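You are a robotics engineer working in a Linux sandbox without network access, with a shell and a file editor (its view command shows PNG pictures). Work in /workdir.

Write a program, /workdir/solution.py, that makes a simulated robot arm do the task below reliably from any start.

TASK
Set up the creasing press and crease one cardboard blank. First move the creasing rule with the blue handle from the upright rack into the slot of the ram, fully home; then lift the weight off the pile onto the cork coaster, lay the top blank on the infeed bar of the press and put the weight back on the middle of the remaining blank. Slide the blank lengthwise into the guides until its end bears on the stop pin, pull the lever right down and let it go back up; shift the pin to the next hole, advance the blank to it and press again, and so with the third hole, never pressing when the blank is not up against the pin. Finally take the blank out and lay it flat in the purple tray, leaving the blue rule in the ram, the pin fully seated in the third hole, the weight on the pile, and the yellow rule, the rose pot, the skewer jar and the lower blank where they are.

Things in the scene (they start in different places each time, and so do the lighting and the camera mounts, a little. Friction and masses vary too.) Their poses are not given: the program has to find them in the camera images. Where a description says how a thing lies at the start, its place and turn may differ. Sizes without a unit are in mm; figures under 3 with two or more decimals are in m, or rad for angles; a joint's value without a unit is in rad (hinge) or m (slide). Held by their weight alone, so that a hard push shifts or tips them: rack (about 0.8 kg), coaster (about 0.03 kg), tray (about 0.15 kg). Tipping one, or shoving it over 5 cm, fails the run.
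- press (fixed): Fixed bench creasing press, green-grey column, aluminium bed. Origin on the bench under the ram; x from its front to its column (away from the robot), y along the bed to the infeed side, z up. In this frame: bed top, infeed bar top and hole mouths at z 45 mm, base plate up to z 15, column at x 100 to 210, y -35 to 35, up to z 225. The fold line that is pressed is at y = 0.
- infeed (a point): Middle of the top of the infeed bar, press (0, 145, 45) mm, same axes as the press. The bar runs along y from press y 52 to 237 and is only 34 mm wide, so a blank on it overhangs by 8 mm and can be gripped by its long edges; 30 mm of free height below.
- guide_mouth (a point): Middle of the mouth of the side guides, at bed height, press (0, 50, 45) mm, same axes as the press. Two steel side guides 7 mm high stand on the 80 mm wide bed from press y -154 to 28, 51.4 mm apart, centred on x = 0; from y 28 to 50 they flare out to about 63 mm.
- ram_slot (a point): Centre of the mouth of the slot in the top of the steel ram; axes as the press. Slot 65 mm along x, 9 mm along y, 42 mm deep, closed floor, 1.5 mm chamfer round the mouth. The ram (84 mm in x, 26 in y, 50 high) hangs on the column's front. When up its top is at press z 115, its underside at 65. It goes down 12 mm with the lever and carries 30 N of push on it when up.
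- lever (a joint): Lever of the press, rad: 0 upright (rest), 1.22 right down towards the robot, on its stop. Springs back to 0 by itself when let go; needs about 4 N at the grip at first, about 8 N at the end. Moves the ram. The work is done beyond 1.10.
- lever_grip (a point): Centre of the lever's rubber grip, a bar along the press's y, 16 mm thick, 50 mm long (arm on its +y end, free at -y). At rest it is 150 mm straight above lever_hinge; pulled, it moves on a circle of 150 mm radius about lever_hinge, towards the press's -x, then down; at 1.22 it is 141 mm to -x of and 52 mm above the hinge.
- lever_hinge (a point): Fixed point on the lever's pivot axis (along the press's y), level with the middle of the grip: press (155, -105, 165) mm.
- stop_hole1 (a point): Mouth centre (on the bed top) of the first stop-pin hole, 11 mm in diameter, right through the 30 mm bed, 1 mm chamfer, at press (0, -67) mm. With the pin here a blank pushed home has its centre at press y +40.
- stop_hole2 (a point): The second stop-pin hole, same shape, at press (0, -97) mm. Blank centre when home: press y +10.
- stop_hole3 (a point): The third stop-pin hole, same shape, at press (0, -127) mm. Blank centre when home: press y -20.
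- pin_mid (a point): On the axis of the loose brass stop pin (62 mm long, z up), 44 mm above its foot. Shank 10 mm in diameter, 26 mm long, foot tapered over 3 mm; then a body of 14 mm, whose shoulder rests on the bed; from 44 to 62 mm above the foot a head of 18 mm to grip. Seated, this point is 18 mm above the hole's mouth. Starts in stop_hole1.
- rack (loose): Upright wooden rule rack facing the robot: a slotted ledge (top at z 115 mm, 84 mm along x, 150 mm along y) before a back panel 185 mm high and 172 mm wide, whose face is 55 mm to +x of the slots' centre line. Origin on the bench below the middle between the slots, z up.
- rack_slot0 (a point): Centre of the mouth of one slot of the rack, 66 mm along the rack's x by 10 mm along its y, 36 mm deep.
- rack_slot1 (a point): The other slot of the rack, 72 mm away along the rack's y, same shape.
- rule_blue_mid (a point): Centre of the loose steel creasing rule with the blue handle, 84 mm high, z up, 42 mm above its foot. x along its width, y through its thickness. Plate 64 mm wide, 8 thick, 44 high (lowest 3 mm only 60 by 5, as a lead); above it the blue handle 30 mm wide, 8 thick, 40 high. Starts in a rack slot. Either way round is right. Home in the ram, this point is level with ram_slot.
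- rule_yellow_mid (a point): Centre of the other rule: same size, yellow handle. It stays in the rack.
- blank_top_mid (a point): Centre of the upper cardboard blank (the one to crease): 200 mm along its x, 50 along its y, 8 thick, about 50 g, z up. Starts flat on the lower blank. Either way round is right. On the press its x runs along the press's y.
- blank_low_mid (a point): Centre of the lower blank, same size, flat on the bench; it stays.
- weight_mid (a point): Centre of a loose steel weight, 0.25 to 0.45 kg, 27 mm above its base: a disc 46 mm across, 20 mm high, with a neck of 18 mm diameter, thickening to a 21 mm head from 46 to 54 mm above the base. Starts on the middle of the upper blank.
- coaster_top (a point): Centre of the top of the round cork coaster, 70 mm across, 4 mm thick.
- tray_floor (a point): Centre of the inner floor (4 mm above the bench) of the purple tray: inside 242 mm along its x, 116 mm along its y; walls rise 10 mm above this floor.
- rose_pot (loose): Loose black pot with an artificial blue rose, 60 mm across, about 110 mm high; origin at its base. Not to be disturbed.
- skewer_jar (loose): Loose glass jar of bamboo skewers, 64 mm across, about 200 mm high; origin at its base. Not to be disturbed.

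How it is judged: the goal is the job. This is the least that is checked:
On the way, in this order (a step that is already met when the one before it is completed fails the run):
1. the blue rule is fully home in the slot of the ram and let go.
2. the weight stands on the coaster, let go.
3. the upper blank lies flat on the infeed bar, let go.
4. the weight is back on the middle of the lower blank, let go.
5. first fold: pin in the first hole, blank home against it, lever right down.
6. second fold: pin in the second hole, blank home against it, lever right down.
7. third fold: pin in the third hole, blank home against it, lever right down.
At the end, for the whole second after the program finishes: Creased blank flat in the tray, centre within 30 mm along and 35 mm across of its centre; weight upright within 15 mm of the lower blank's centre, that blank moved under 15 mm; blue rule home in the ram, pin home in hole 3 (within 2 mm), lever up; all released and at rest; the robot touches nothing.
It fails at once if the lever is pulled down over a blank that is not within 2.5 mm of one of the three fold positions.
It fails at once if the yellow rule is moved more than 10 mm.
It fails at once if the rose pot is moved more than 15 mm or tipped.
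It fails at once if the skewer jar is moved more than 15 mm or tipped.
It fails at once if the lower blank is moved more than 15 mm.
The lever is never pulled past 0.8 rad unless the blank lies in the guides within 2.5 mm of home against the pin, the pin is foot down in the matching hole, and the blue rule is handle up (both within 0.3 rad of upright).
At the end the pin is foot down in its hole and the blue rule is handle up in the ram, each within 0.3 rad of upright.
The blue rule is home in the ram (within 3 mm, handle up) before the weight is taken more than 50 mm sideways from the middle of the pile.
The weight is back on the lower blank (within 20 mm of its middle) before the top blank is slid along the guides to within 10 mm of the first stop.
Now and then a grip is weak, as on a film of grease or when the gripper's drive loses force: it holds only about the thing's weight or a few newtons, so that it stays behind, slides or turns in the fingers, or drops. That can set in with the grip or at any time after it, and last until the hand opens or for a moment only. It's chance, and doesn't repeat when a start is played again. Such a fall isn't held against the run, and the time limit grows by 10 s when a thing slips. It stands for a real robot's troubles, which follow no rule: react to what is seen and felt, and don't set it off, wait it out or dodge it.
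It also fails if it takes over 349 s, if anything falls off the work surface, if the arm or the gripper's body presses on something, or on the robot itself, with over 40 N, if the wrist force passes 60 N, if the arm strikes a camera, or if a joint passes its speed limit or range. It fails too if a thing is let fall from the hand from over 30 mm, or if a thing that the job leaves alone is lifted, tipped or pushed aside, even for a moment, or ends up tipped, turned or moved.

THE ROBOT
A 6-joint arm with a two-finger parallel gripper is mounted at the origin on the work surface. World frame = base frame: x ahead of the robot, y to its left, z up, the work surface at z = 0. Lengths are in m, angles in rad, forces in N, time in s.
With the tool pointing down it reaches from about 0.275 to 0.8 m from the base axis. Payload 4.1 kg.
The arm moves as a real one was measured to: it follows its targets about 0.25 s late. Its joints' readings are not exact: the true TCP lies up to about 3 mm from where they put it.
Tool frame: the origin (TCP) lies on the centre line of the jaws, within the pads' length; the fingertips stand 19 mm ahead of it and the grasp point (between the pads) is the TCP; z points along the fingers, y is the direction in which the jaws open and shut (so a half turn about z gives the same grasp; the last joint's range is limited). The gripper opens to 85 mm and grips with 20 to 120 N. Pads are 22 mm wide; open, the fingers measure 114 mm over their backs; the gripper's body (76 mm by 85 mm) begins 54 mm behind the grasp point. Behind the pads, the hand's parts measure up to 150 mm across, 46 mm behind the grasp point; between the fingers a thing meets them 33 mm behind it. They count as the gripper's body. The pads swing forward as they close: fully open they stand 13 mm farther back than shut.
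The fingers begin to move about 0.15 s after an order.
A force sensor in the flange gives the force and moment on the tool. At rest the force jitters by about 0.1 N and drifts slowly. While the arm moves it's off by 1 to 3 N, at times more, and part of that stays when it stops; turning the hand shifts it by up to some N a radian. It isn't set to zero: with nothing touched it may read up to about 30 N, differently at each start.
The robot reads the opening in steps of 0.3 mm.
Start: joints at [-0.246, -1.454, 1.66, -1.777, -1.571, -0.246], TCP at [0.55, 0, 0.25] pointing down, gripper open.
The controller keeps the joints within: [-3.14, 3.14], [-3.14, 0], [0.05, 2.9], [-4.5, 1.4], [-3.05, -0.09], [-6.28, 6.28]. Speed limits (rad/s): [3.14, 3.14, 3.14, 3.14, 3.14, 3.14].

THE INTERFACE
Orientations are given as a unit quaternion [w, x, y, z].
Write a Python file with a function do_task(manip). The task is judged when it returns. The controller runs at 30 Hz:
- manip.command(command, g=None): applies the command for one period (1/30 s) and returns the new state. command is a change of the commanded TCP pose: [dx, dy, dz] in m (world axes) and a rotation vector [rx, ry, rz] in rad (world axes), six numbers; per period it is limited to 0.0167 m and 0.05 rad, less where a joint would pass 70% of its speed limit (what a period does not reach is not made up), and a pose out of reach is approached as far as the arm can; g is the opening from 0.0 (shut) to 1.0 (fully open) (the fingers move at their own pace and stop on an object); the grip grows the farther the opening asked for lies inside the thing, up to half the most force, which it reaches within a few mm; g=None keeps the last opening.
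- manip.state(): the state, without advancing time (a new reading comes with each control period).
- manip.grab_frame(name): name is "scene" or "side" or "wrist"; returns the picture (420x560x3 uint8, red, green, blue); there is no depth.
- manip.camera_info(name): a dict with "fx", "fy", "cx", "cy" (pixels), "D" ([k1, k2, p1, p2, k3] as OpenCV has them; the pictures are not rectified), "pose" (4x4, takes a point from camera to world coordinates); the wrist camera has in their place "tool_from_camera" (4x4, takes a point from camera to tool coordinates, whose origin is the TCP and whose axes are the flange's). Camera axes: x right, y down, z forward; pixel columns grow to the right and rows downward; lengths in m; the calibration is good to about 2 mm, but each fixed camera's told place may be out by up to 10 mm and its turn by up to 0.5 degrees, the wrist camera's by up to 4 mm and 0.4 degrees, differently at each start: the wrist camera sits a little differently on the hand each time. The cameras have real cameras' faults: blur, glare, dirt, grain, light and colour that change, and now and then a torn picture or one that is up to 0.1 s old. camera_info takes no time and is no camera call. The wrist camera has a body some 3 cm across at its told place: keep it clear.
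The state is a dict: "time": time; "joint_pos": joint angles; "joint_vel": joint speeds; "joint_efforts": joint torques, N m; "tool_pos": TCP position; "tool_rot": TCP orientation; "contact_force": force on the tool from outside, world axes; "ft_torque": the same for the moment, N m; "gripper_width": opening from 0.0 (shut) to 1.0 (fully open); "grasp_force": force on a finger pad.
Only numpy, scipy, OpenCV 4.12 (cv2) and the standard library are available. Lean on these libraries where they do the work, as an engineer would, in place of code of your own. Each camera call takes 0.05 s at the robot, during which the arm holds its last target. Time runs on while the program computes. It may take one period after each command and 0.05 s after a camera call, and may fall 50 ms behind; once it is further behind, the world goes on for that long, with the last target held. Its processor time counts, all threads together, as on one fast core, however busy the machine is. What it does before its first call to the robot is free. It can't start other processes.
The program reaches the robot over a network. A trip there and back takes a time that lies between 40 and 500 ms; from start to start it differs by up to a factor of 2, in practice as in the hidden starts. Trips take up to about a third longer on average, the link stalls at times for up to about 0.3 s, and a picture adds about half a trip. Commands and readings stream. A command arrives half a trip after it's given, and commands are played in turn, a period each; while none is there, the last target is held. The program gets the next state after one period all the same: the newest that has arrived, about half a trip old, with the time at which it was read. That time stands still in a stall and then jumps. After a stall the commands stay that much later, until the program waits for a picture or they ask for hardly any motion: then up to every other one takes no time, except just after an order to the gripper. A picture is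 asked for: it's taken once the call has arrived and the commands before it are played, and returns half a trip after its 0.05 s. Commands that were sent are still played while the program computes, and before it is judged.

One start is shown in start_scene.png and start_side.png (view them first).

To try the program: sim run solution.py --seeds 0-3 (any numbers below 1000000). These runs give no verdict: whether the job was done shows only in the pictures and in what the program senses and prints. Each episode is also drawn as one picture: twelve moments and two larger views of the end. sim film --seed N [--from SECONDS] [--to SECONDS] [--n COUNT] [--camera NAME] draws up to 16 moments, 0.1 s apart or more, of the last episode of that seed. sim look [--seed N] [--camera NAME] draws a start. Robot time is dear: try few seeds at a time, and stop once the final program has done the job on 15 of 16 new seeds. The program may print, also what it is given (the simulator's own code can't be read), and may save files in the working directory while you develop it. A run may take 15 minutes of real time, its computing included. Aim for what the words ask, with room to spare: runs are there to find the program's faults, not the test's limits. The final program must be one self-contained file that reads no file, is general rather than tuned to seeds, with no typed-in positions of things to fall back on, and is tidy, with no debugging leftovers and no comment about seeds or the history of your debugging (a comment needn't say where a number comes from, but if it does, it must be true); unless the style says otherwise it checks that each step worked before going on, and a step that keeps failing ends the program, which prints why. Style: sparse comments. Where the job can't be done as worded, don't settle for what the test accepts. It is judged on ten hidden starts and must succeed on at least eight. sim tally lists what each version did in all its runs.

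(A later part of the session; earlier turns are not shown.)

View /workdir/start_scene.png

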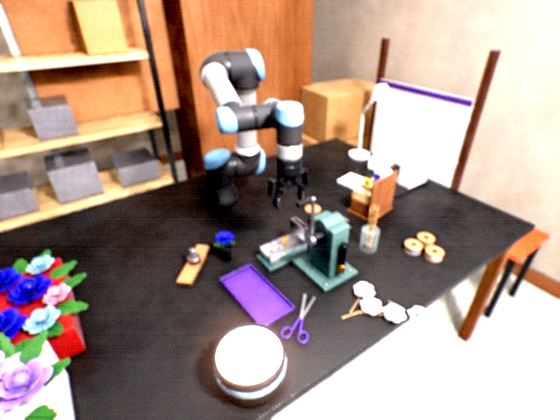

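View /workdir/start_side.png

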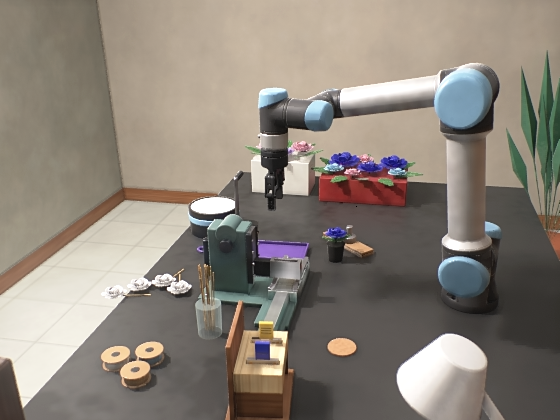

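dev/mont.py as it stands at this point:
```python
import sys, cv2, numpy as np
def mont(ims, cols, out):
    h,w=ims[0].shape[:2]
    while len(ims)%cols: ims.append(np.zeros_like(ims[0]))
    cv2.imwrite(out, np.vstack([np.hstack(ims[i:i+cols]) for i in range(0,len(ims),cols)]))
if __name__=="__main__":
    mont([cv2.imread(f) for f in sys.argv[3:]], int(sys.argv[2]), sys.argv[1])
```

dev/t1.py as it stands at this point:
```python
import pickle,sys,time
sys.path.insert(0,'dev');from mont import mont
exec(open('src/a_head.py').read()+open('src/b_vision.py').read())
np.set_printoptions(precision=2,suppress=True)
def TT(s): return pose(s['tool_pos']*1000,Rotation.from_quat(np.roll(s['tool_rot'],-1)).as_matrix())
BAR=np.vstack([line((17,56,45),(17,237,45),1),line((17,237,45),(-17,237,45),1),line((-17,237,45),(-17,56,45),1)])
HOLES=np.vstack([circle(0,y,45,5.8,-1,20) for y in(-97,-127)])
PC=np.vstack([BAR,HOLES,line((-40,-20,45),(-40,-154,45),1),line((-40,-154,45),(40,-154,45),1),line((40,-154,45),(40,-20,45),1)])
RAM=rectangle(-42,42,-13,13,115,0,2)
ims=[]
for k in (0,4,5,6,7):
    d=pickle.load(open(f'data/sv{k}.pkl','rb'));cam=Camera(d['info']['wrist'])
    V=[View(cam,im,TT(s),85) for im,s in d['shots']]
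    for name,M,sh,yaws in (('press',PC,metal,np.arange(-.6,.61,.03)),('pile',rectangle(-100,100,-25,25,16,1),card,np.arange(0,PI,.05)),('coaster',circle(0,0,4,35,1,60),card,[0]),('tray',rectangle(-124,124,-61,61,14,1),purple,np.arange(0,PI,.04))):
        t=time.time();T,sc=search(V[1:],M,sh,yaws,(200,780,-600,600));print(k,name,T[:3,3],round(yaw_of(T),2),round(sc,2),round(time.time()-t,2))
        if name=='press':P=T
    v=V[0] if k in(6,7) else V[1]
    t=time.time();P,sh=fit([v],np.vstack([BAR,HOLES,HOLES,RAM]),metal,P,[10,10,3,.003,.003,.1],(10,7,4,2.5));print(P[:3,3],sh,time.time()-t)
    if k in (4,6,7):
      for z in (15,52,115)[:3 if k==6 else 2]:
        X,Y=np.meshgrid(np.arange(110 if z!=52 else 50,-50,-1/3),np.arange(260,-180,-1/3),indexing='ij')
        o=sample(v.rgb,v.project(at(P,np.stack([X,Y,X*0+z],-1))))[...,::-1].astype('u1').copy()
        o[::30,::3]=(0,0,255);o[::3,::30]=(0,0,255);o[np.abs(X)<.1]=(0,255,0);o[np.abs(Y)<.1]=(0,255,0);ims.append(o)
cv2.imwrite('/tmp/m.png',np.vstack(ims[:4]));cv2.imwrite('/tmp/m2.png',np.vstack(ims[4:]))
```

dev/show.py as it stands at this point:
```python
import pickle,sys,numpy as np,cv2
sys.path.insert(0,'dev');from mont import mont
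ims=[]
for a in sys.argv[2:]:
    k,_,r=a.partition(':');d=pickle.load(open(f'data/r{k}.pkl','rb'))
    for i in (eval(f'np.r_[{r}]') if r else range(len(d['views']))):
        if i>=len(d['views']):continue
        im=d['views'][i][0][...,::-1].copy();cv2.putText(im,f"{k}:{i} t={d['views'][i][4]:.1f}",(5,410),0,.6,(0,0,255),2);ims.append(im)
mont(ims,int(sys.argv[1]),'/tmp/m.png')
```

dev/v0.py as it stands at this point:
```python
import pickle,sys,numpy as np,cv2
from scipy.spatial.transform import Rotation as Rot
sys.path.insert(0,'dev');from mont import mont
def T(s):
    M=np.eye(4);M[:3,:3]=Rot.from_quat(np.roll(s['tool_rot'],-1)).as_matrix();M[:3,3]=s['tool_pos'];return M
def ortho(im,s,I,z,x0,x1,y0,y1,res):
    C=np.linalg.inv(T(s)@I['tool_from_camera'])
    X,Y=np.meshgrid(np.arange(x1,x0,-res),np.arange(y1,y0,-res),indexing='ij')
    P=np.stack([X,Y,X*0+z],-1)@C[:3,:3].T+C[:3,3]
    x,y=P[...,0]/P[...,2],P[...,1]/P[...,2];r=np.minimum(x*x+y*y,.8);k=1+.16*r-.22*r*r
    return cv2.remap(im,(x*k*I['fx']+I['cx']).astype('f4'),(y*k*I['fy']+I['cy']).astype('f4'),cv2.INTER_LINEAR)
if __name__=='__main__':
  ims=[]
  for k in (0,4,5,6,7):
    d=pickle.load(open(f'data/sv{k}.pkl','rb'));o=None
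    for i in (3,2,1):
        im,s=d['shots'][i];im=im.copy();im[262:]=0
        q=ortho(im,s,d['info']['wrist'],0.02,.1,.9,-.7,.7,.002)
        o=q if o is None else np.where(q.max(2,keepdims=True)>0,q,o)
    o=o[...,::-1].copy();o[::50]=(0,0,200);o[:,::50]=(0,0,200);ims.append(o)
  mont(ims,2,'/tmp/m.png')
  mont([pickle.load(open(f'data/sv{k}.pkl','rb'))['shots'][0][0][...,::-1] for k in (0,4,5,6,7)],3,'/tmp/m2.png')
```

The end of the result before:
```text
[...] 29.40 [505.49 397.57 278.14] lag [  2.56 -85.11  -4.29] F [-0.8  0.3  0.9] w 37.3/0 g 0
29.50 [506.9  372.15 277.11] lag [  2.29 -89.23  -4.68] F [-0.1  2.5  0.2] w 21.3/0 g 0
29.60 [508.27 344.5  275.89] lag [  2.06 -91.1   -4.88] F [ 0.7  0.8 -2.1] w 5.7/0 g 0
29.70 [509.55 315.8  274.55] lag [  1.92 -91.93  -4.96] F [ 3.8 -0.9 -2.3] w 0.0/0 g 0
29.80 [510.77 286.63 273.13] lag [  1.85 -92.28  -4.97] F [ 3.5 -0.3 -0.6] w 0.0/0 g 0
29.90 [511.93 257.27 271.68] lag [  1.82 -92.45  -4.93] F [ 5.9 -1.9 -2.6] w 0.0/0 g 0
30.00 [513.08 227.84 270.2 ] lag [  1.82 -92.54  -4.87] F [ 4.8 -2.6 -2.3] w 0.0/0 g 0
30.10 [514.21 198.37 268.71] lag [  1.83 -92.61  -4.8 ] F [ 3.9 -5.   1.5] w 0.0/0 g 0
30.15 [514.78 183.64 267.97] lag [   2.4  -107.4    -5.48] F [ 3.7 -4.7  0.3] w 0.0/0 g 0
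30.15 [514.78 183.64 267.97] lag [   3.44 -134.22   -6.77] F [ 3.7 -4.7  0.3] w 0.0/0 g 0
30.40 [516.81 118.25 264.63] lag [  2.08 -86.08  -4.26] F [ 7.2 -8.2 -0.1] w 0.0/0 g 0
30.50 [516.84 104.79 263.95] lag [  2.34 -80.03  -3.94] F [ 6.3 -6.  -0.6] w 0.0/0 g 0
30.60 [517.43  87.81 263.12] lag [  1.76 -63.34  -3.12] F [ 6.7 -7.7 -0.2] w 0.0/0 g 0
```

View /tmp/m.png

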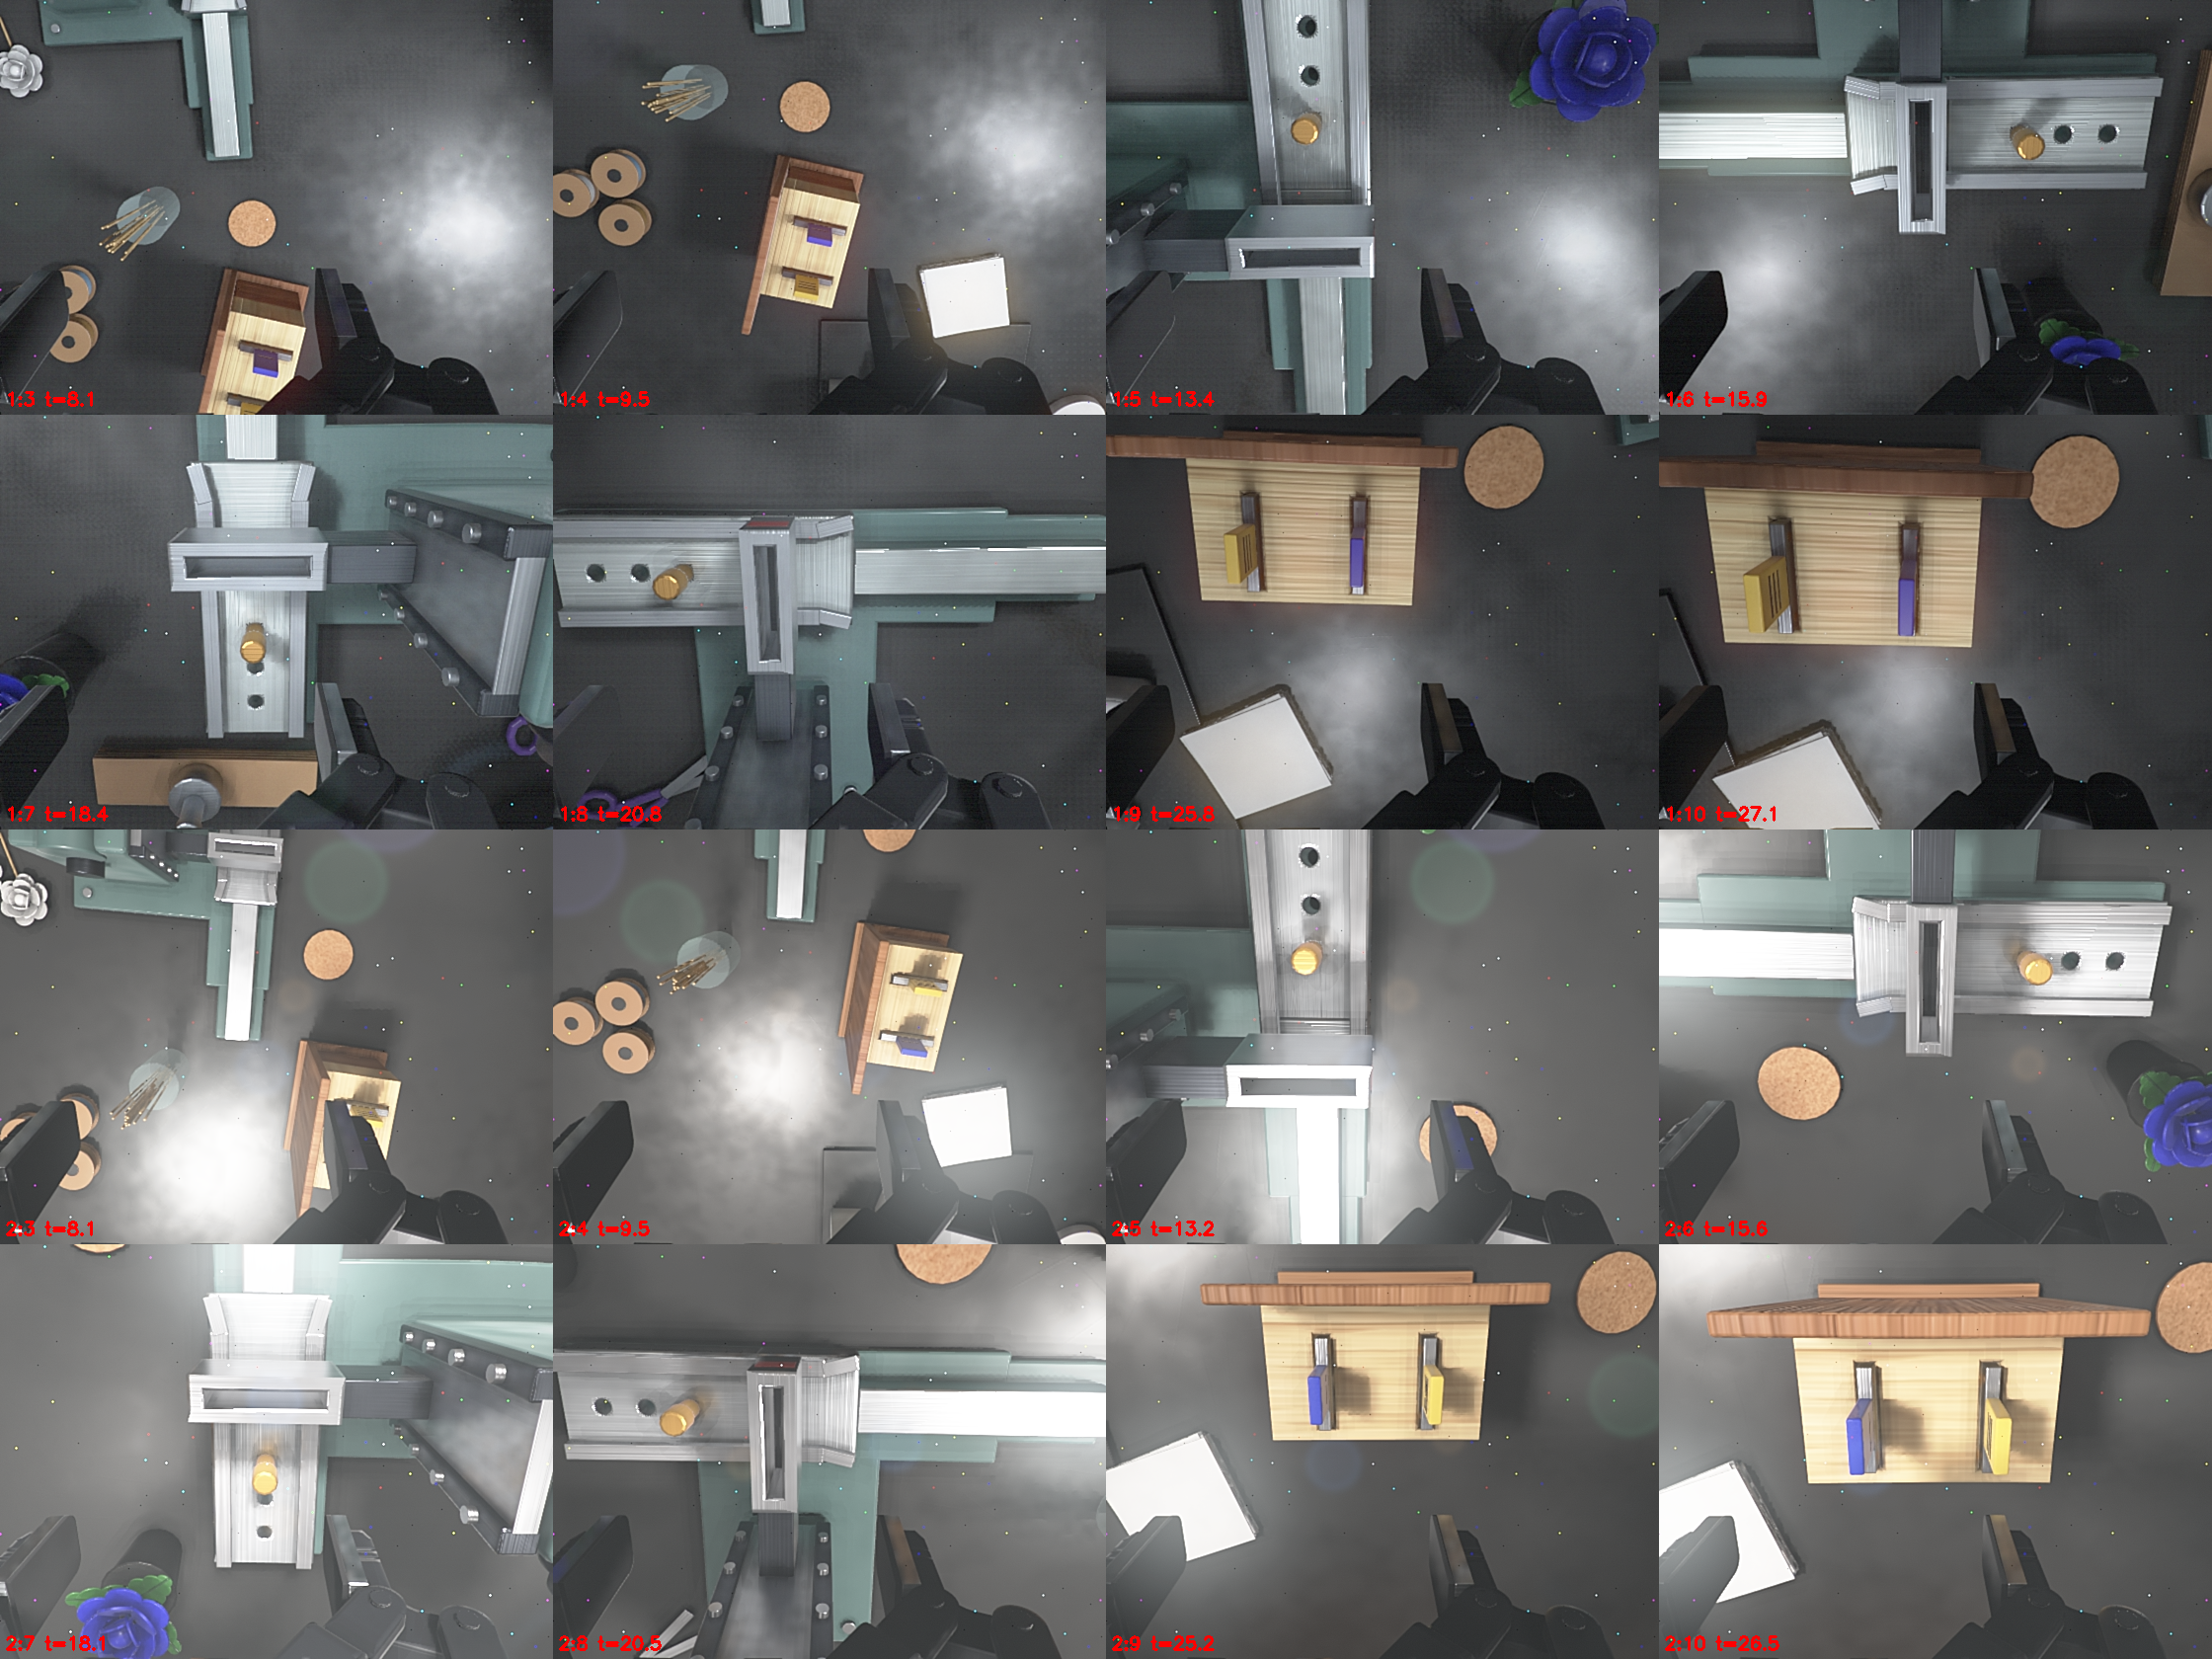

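```bash
cd /workdir; cat > dev/lib.py <<'E'
import pickle,sys,time
sys.path.insert(0,'dev');from mont import mont
exec(open('src/a_head.py').read()+open('src/b_vision.py').read())
np.set_printoptions(precision=2,suppress=True,linewidth=200)
def load(k):
    d=pickle.load(open(f'data/{k}.pkl','rb'));cam=Camera(d['info'])
    return d,cam,[View(cam,*v[:3]) for v in d['views']]
def draw(v,M,T,z=2,crop=None):
    im=cv2.resize(v.rgb[...,::-1].astype('u1'),None,fx=z,fy=z,interpolation=cv2.INTER_CUBIC)
    px=(v.project(at(T,M[:,:3]))+.5)*z-.5
    for p in px: cv2.circle(im,tuple((np.clip(p,-999,9999)*8).astype(int)),8,(0,0,255),-1,cv2.LINE_AA,3)
    if crop: im=cv2.getRectSubPix(im,crop,tuple(float(x) for x in (px.min(0)+px.max(0))/2))
    return im
E
for k in 0 1 2; do cp data/r$k.pkl data/p$k.pkl; done
cat > dev/t2.py <<'E'
exec(open('dev/lib.py').read())
BAR=np.vstack([line((17,56,45),(17,237,45),1),line((17,237,45),(-17,237,45),1),line((-17,237,45),(-17,56,45),1)])
HOLES=np.vstack([circle(0,y,45,5.7,-1,24) for y in(-97,-127)])
G=np.vstack([line((-37.7,-20,52),(-37.7,-154,52),1),line((-25,-154,45),(25,-154,45),1),line((37.7,-154,52),(37.7,-20,52),1)])
RAM=np.vstack([rectangle(-42,42,-13,13,115,0,2)])
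BASE=np.vstack([line((50,80,15),(50,165,15)),line((50,-80,15),(50,-165,15)),line((55,75,15),(130,75,15)),line((55,-75,15),(130,-75,15))])
SLOT=rectangle(-32.5,32.5,-4.5,4.5,113.5,-1,2)
PIN=circle(0,-67,81,9,0)
RACK=np.vstack([line((40,75,115),(-42,75,115),1),line((-42,75,115),(-42,-75,115),1),line((-42,-75,115),(40,-75,115),1),line((65,-86,185),(65,86,185),1),
  line((65,86,185),(55,86,185),1),line((55,-86,185),(65,-86,185),1)])
SL=np.vstack([rectangle(-33,33,y-5,y+5,119,-1) for y in(-36,36)])
ims=[];im2=[]
for k in (0,1,2):
    d,cam,V=load(f'p{k}');m0=cam.mount.copy()
    P0,s=search(V[:5],np.vstack([BAR,HOLES,G]),metal,np.arange(-.6,.61,.03),(200,780,-600,600))
    for name,M,vs in (('noslot',[BAR,HOLES,G,RAM],V[5:9]),('noG',[BAR,HOLES,RAM,SLOT],V[5:9]),('3v',[BAR,HOLES,G,RAM,SLOT],V[5:8]),('3vb',[BAR,HOLES,G,RAM,SLOT],V[6:9]),('all',[BAR,HOLES,G,RAM,SLOT],V[5:9])):
        cam.mount=m0.copy();M=np.vstack(M);t=time.time()
        sol=[Box(P0,-41,90,-12,12,65,110),Box(P0,-10,10,-77,-57,45,81)]
        P,sh=fit(vs,M,metal,P0,[10,10,2,.003,.003,.1],(12,8,5,3,2.5),sol,[2,2,2,.004,.004,.004])
        dm=cam.mount@np.linalg.inv(m0)
        print(k,name,at(P,(0,0,115)),at(P,(0,-97,45)),Rotation.from_matrix(P[:3,:3]).as_rotvec(True),round(sh,2),'cam',cam.mount[:3,3]-m0[:3,3],Rotation.from_matrix(dm[:3,:3]).as_rotvec(True),round(time.time()-t,2))
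    if k<2: ims+=[draw(v,M,P,2)[:640,100:1100] for v in V[5:8]]
    R,s=search(V[:5],np.vstack([RACK,SL]),card,np.arange(-.9,.9,.05),(200,780,-600,600));print('rack',R[:3,3],yaw_of(R),s)
    for v in V[9:11]:
        R2,sh=fit([v],RACK,card,R,[10,10,2,0,0,.1],(12,8,5,3));print(R2[:3,3],yaw_of(R2),sh)
    H=np.vstack([RACK]+[rectangle(-15,15,y-4,y+4,163) for y in(-36,36)]+[rectangle(-32,32,y-4,y+4,123) for y in(-36,36)])
    im2.append(draw(v,H,R2,3,(1400,640)))
mont(ims,2,'/tmp/m.png');mont(im2,1,'/tmp/m2.png')
E
python3 dev/t2.py
```

View /tmp/m.png

View /tmp/m2.png

```text
0 noslot [ 505.1  -107.17  115.21] [ 497.05 -203.53   44.81] [ 0.24 -0.01 -4.78] 0.75 cam [ 2.78 -2.07  0.27] [-0.26 -0.11 -0.05] 0.1
0 noG [ 505.09 -107.13  115.01] [ 497.61 -203.52   44.56] [ 0.27 -0.05 -4.47] 0.66 cam [ 2.6  -2.73 -0.11] [-0.33 -0.01 -0.33] 0.1
0 3v [ 505.17 -107.23  115.27] [ 496.9  -203.47   44.72] [ 0.32 -0.13 -4.99] 0.7 cam [ 2.44 -1.75  0.25] [-0.21 -0.05  0.05] 0.1
0 3vb [ 505.09 -107.18  115.19] [ 497.36 -203.64   44.88] [ 0.18 -0.09 -4.64] 0.68 cam [ 3.23 -2.32  0.37] [-0.28 -0.21 -0.2 ] 0.11
0 all [ 505.12 -107.2   115.29] [ 497.   -203.53   44.84] [ 0.27  0.01 -4.8 ] 0.68 cam [ 2.43 -2.06  0.26] [-0.26 -0.06 -0.03] 0.12
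rack [527.5 420.    0. ] 0.10000000000000087 0.4506503330187851
[537.96 425.22  -0.84] 0.16816025862755807 0.5471698113207547
[527.41 417.16   1.34] 0.11789449254808117 0.11976047904191617
1 noslot [545.93 -16.14 114.11] [ 551.88 -112.92   44.06] [0.03 0.06 3.56] 0.82 cam [ 3.29  2.4  -0.55] [-0.08 -0.26  0.09] 0.12
1 noG [545.89 -16.12 114.26] [ 552.27 -112.77   44.07] [0.11 0.09 3.84] 0.66 cam [ 3.    1.75 -0.54] [-0.14 -0.18 -0.19] 0.11
1 3v [545.98 -16.2  114.21] [ 552.03 -112.74   43.84] [ 0.22 -0.08  3.53] 0.69 cam [ 2.61  2.87 -0.63] [ 0.05 -0.1   0.1 ] 0.08
1 3vb [545.91 -16.32 113.59] [ 552.19 -113.23   43.74] [-0.09 -0.02  3.7 ] 0.68 cam [ 2.94  2.17 -1.24] [-0.09 -0.14 -0.02] 0.11
1 all [545.9  -16.18 114.19] [ 551.87 -112.92   44.07] [0.07 0.04 3.56] 0.68 cam [ 3.14  2.18 -0.51] [-0.11 -0.24  0.08] 0.13
rack [485. 495.   0.] -0.24999999999999944 0.6915615810437149
[481.76 493.3   -0.18] -0.23364677405171036 0.9691358024691358
[482.33 492.82   0.14] -0.22851116585426556 0.954248366013072
2 noslot [506.02  57.98 112.46] [498.65 -39.04  42.87] [-0.24  0.07 -4.3 ] 0.78 cam [ 5.74 -0.3  -1.88] [ 0.25 -0.39 -0.19] 0.13
2 noG [505.65  58.07 113.34] [498.65 -38.54  43.15] [ 0.12  0.13 -4.04] 0.69 cam [ 4.66 -1.12 -1.31] [ 0.1  -0.21 -0.25] 0.14
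2 3v [504.68  62.26 114.68] [499.61 -35.27  45.61] [-0.54  0.04 -2.96] 0.64 cam [-7.31 -0.02 -2.24] [ 0.68  1.59 -1.24] 0.1
2 3vb [506.06  57.56 111.54] [498.67 -39.66  42.24] [-0.41  0.15 -4.26] 0.75 cam [ 5.31 -0.24 -3.04] [ 0.26 -0.21 -0.22] 0.14
2 all [505.91  58.02 113.08] [498.38 -38.75  43.16] [-0.05 -0.01 -4.46] 0.69 cam [ 5.71 -0.43 -1.18] [ 0.22 -0.45 -0.05] 0.15
rack [367.5 400.    0. ] -0.14999999999999933 0.7624895760182584
[366.12 398.57   0.51] -0.14476244323705928 0.9101796407185628
[367.11 398.22   1.06] -0.14536274386344664 0.9520958083832335
```

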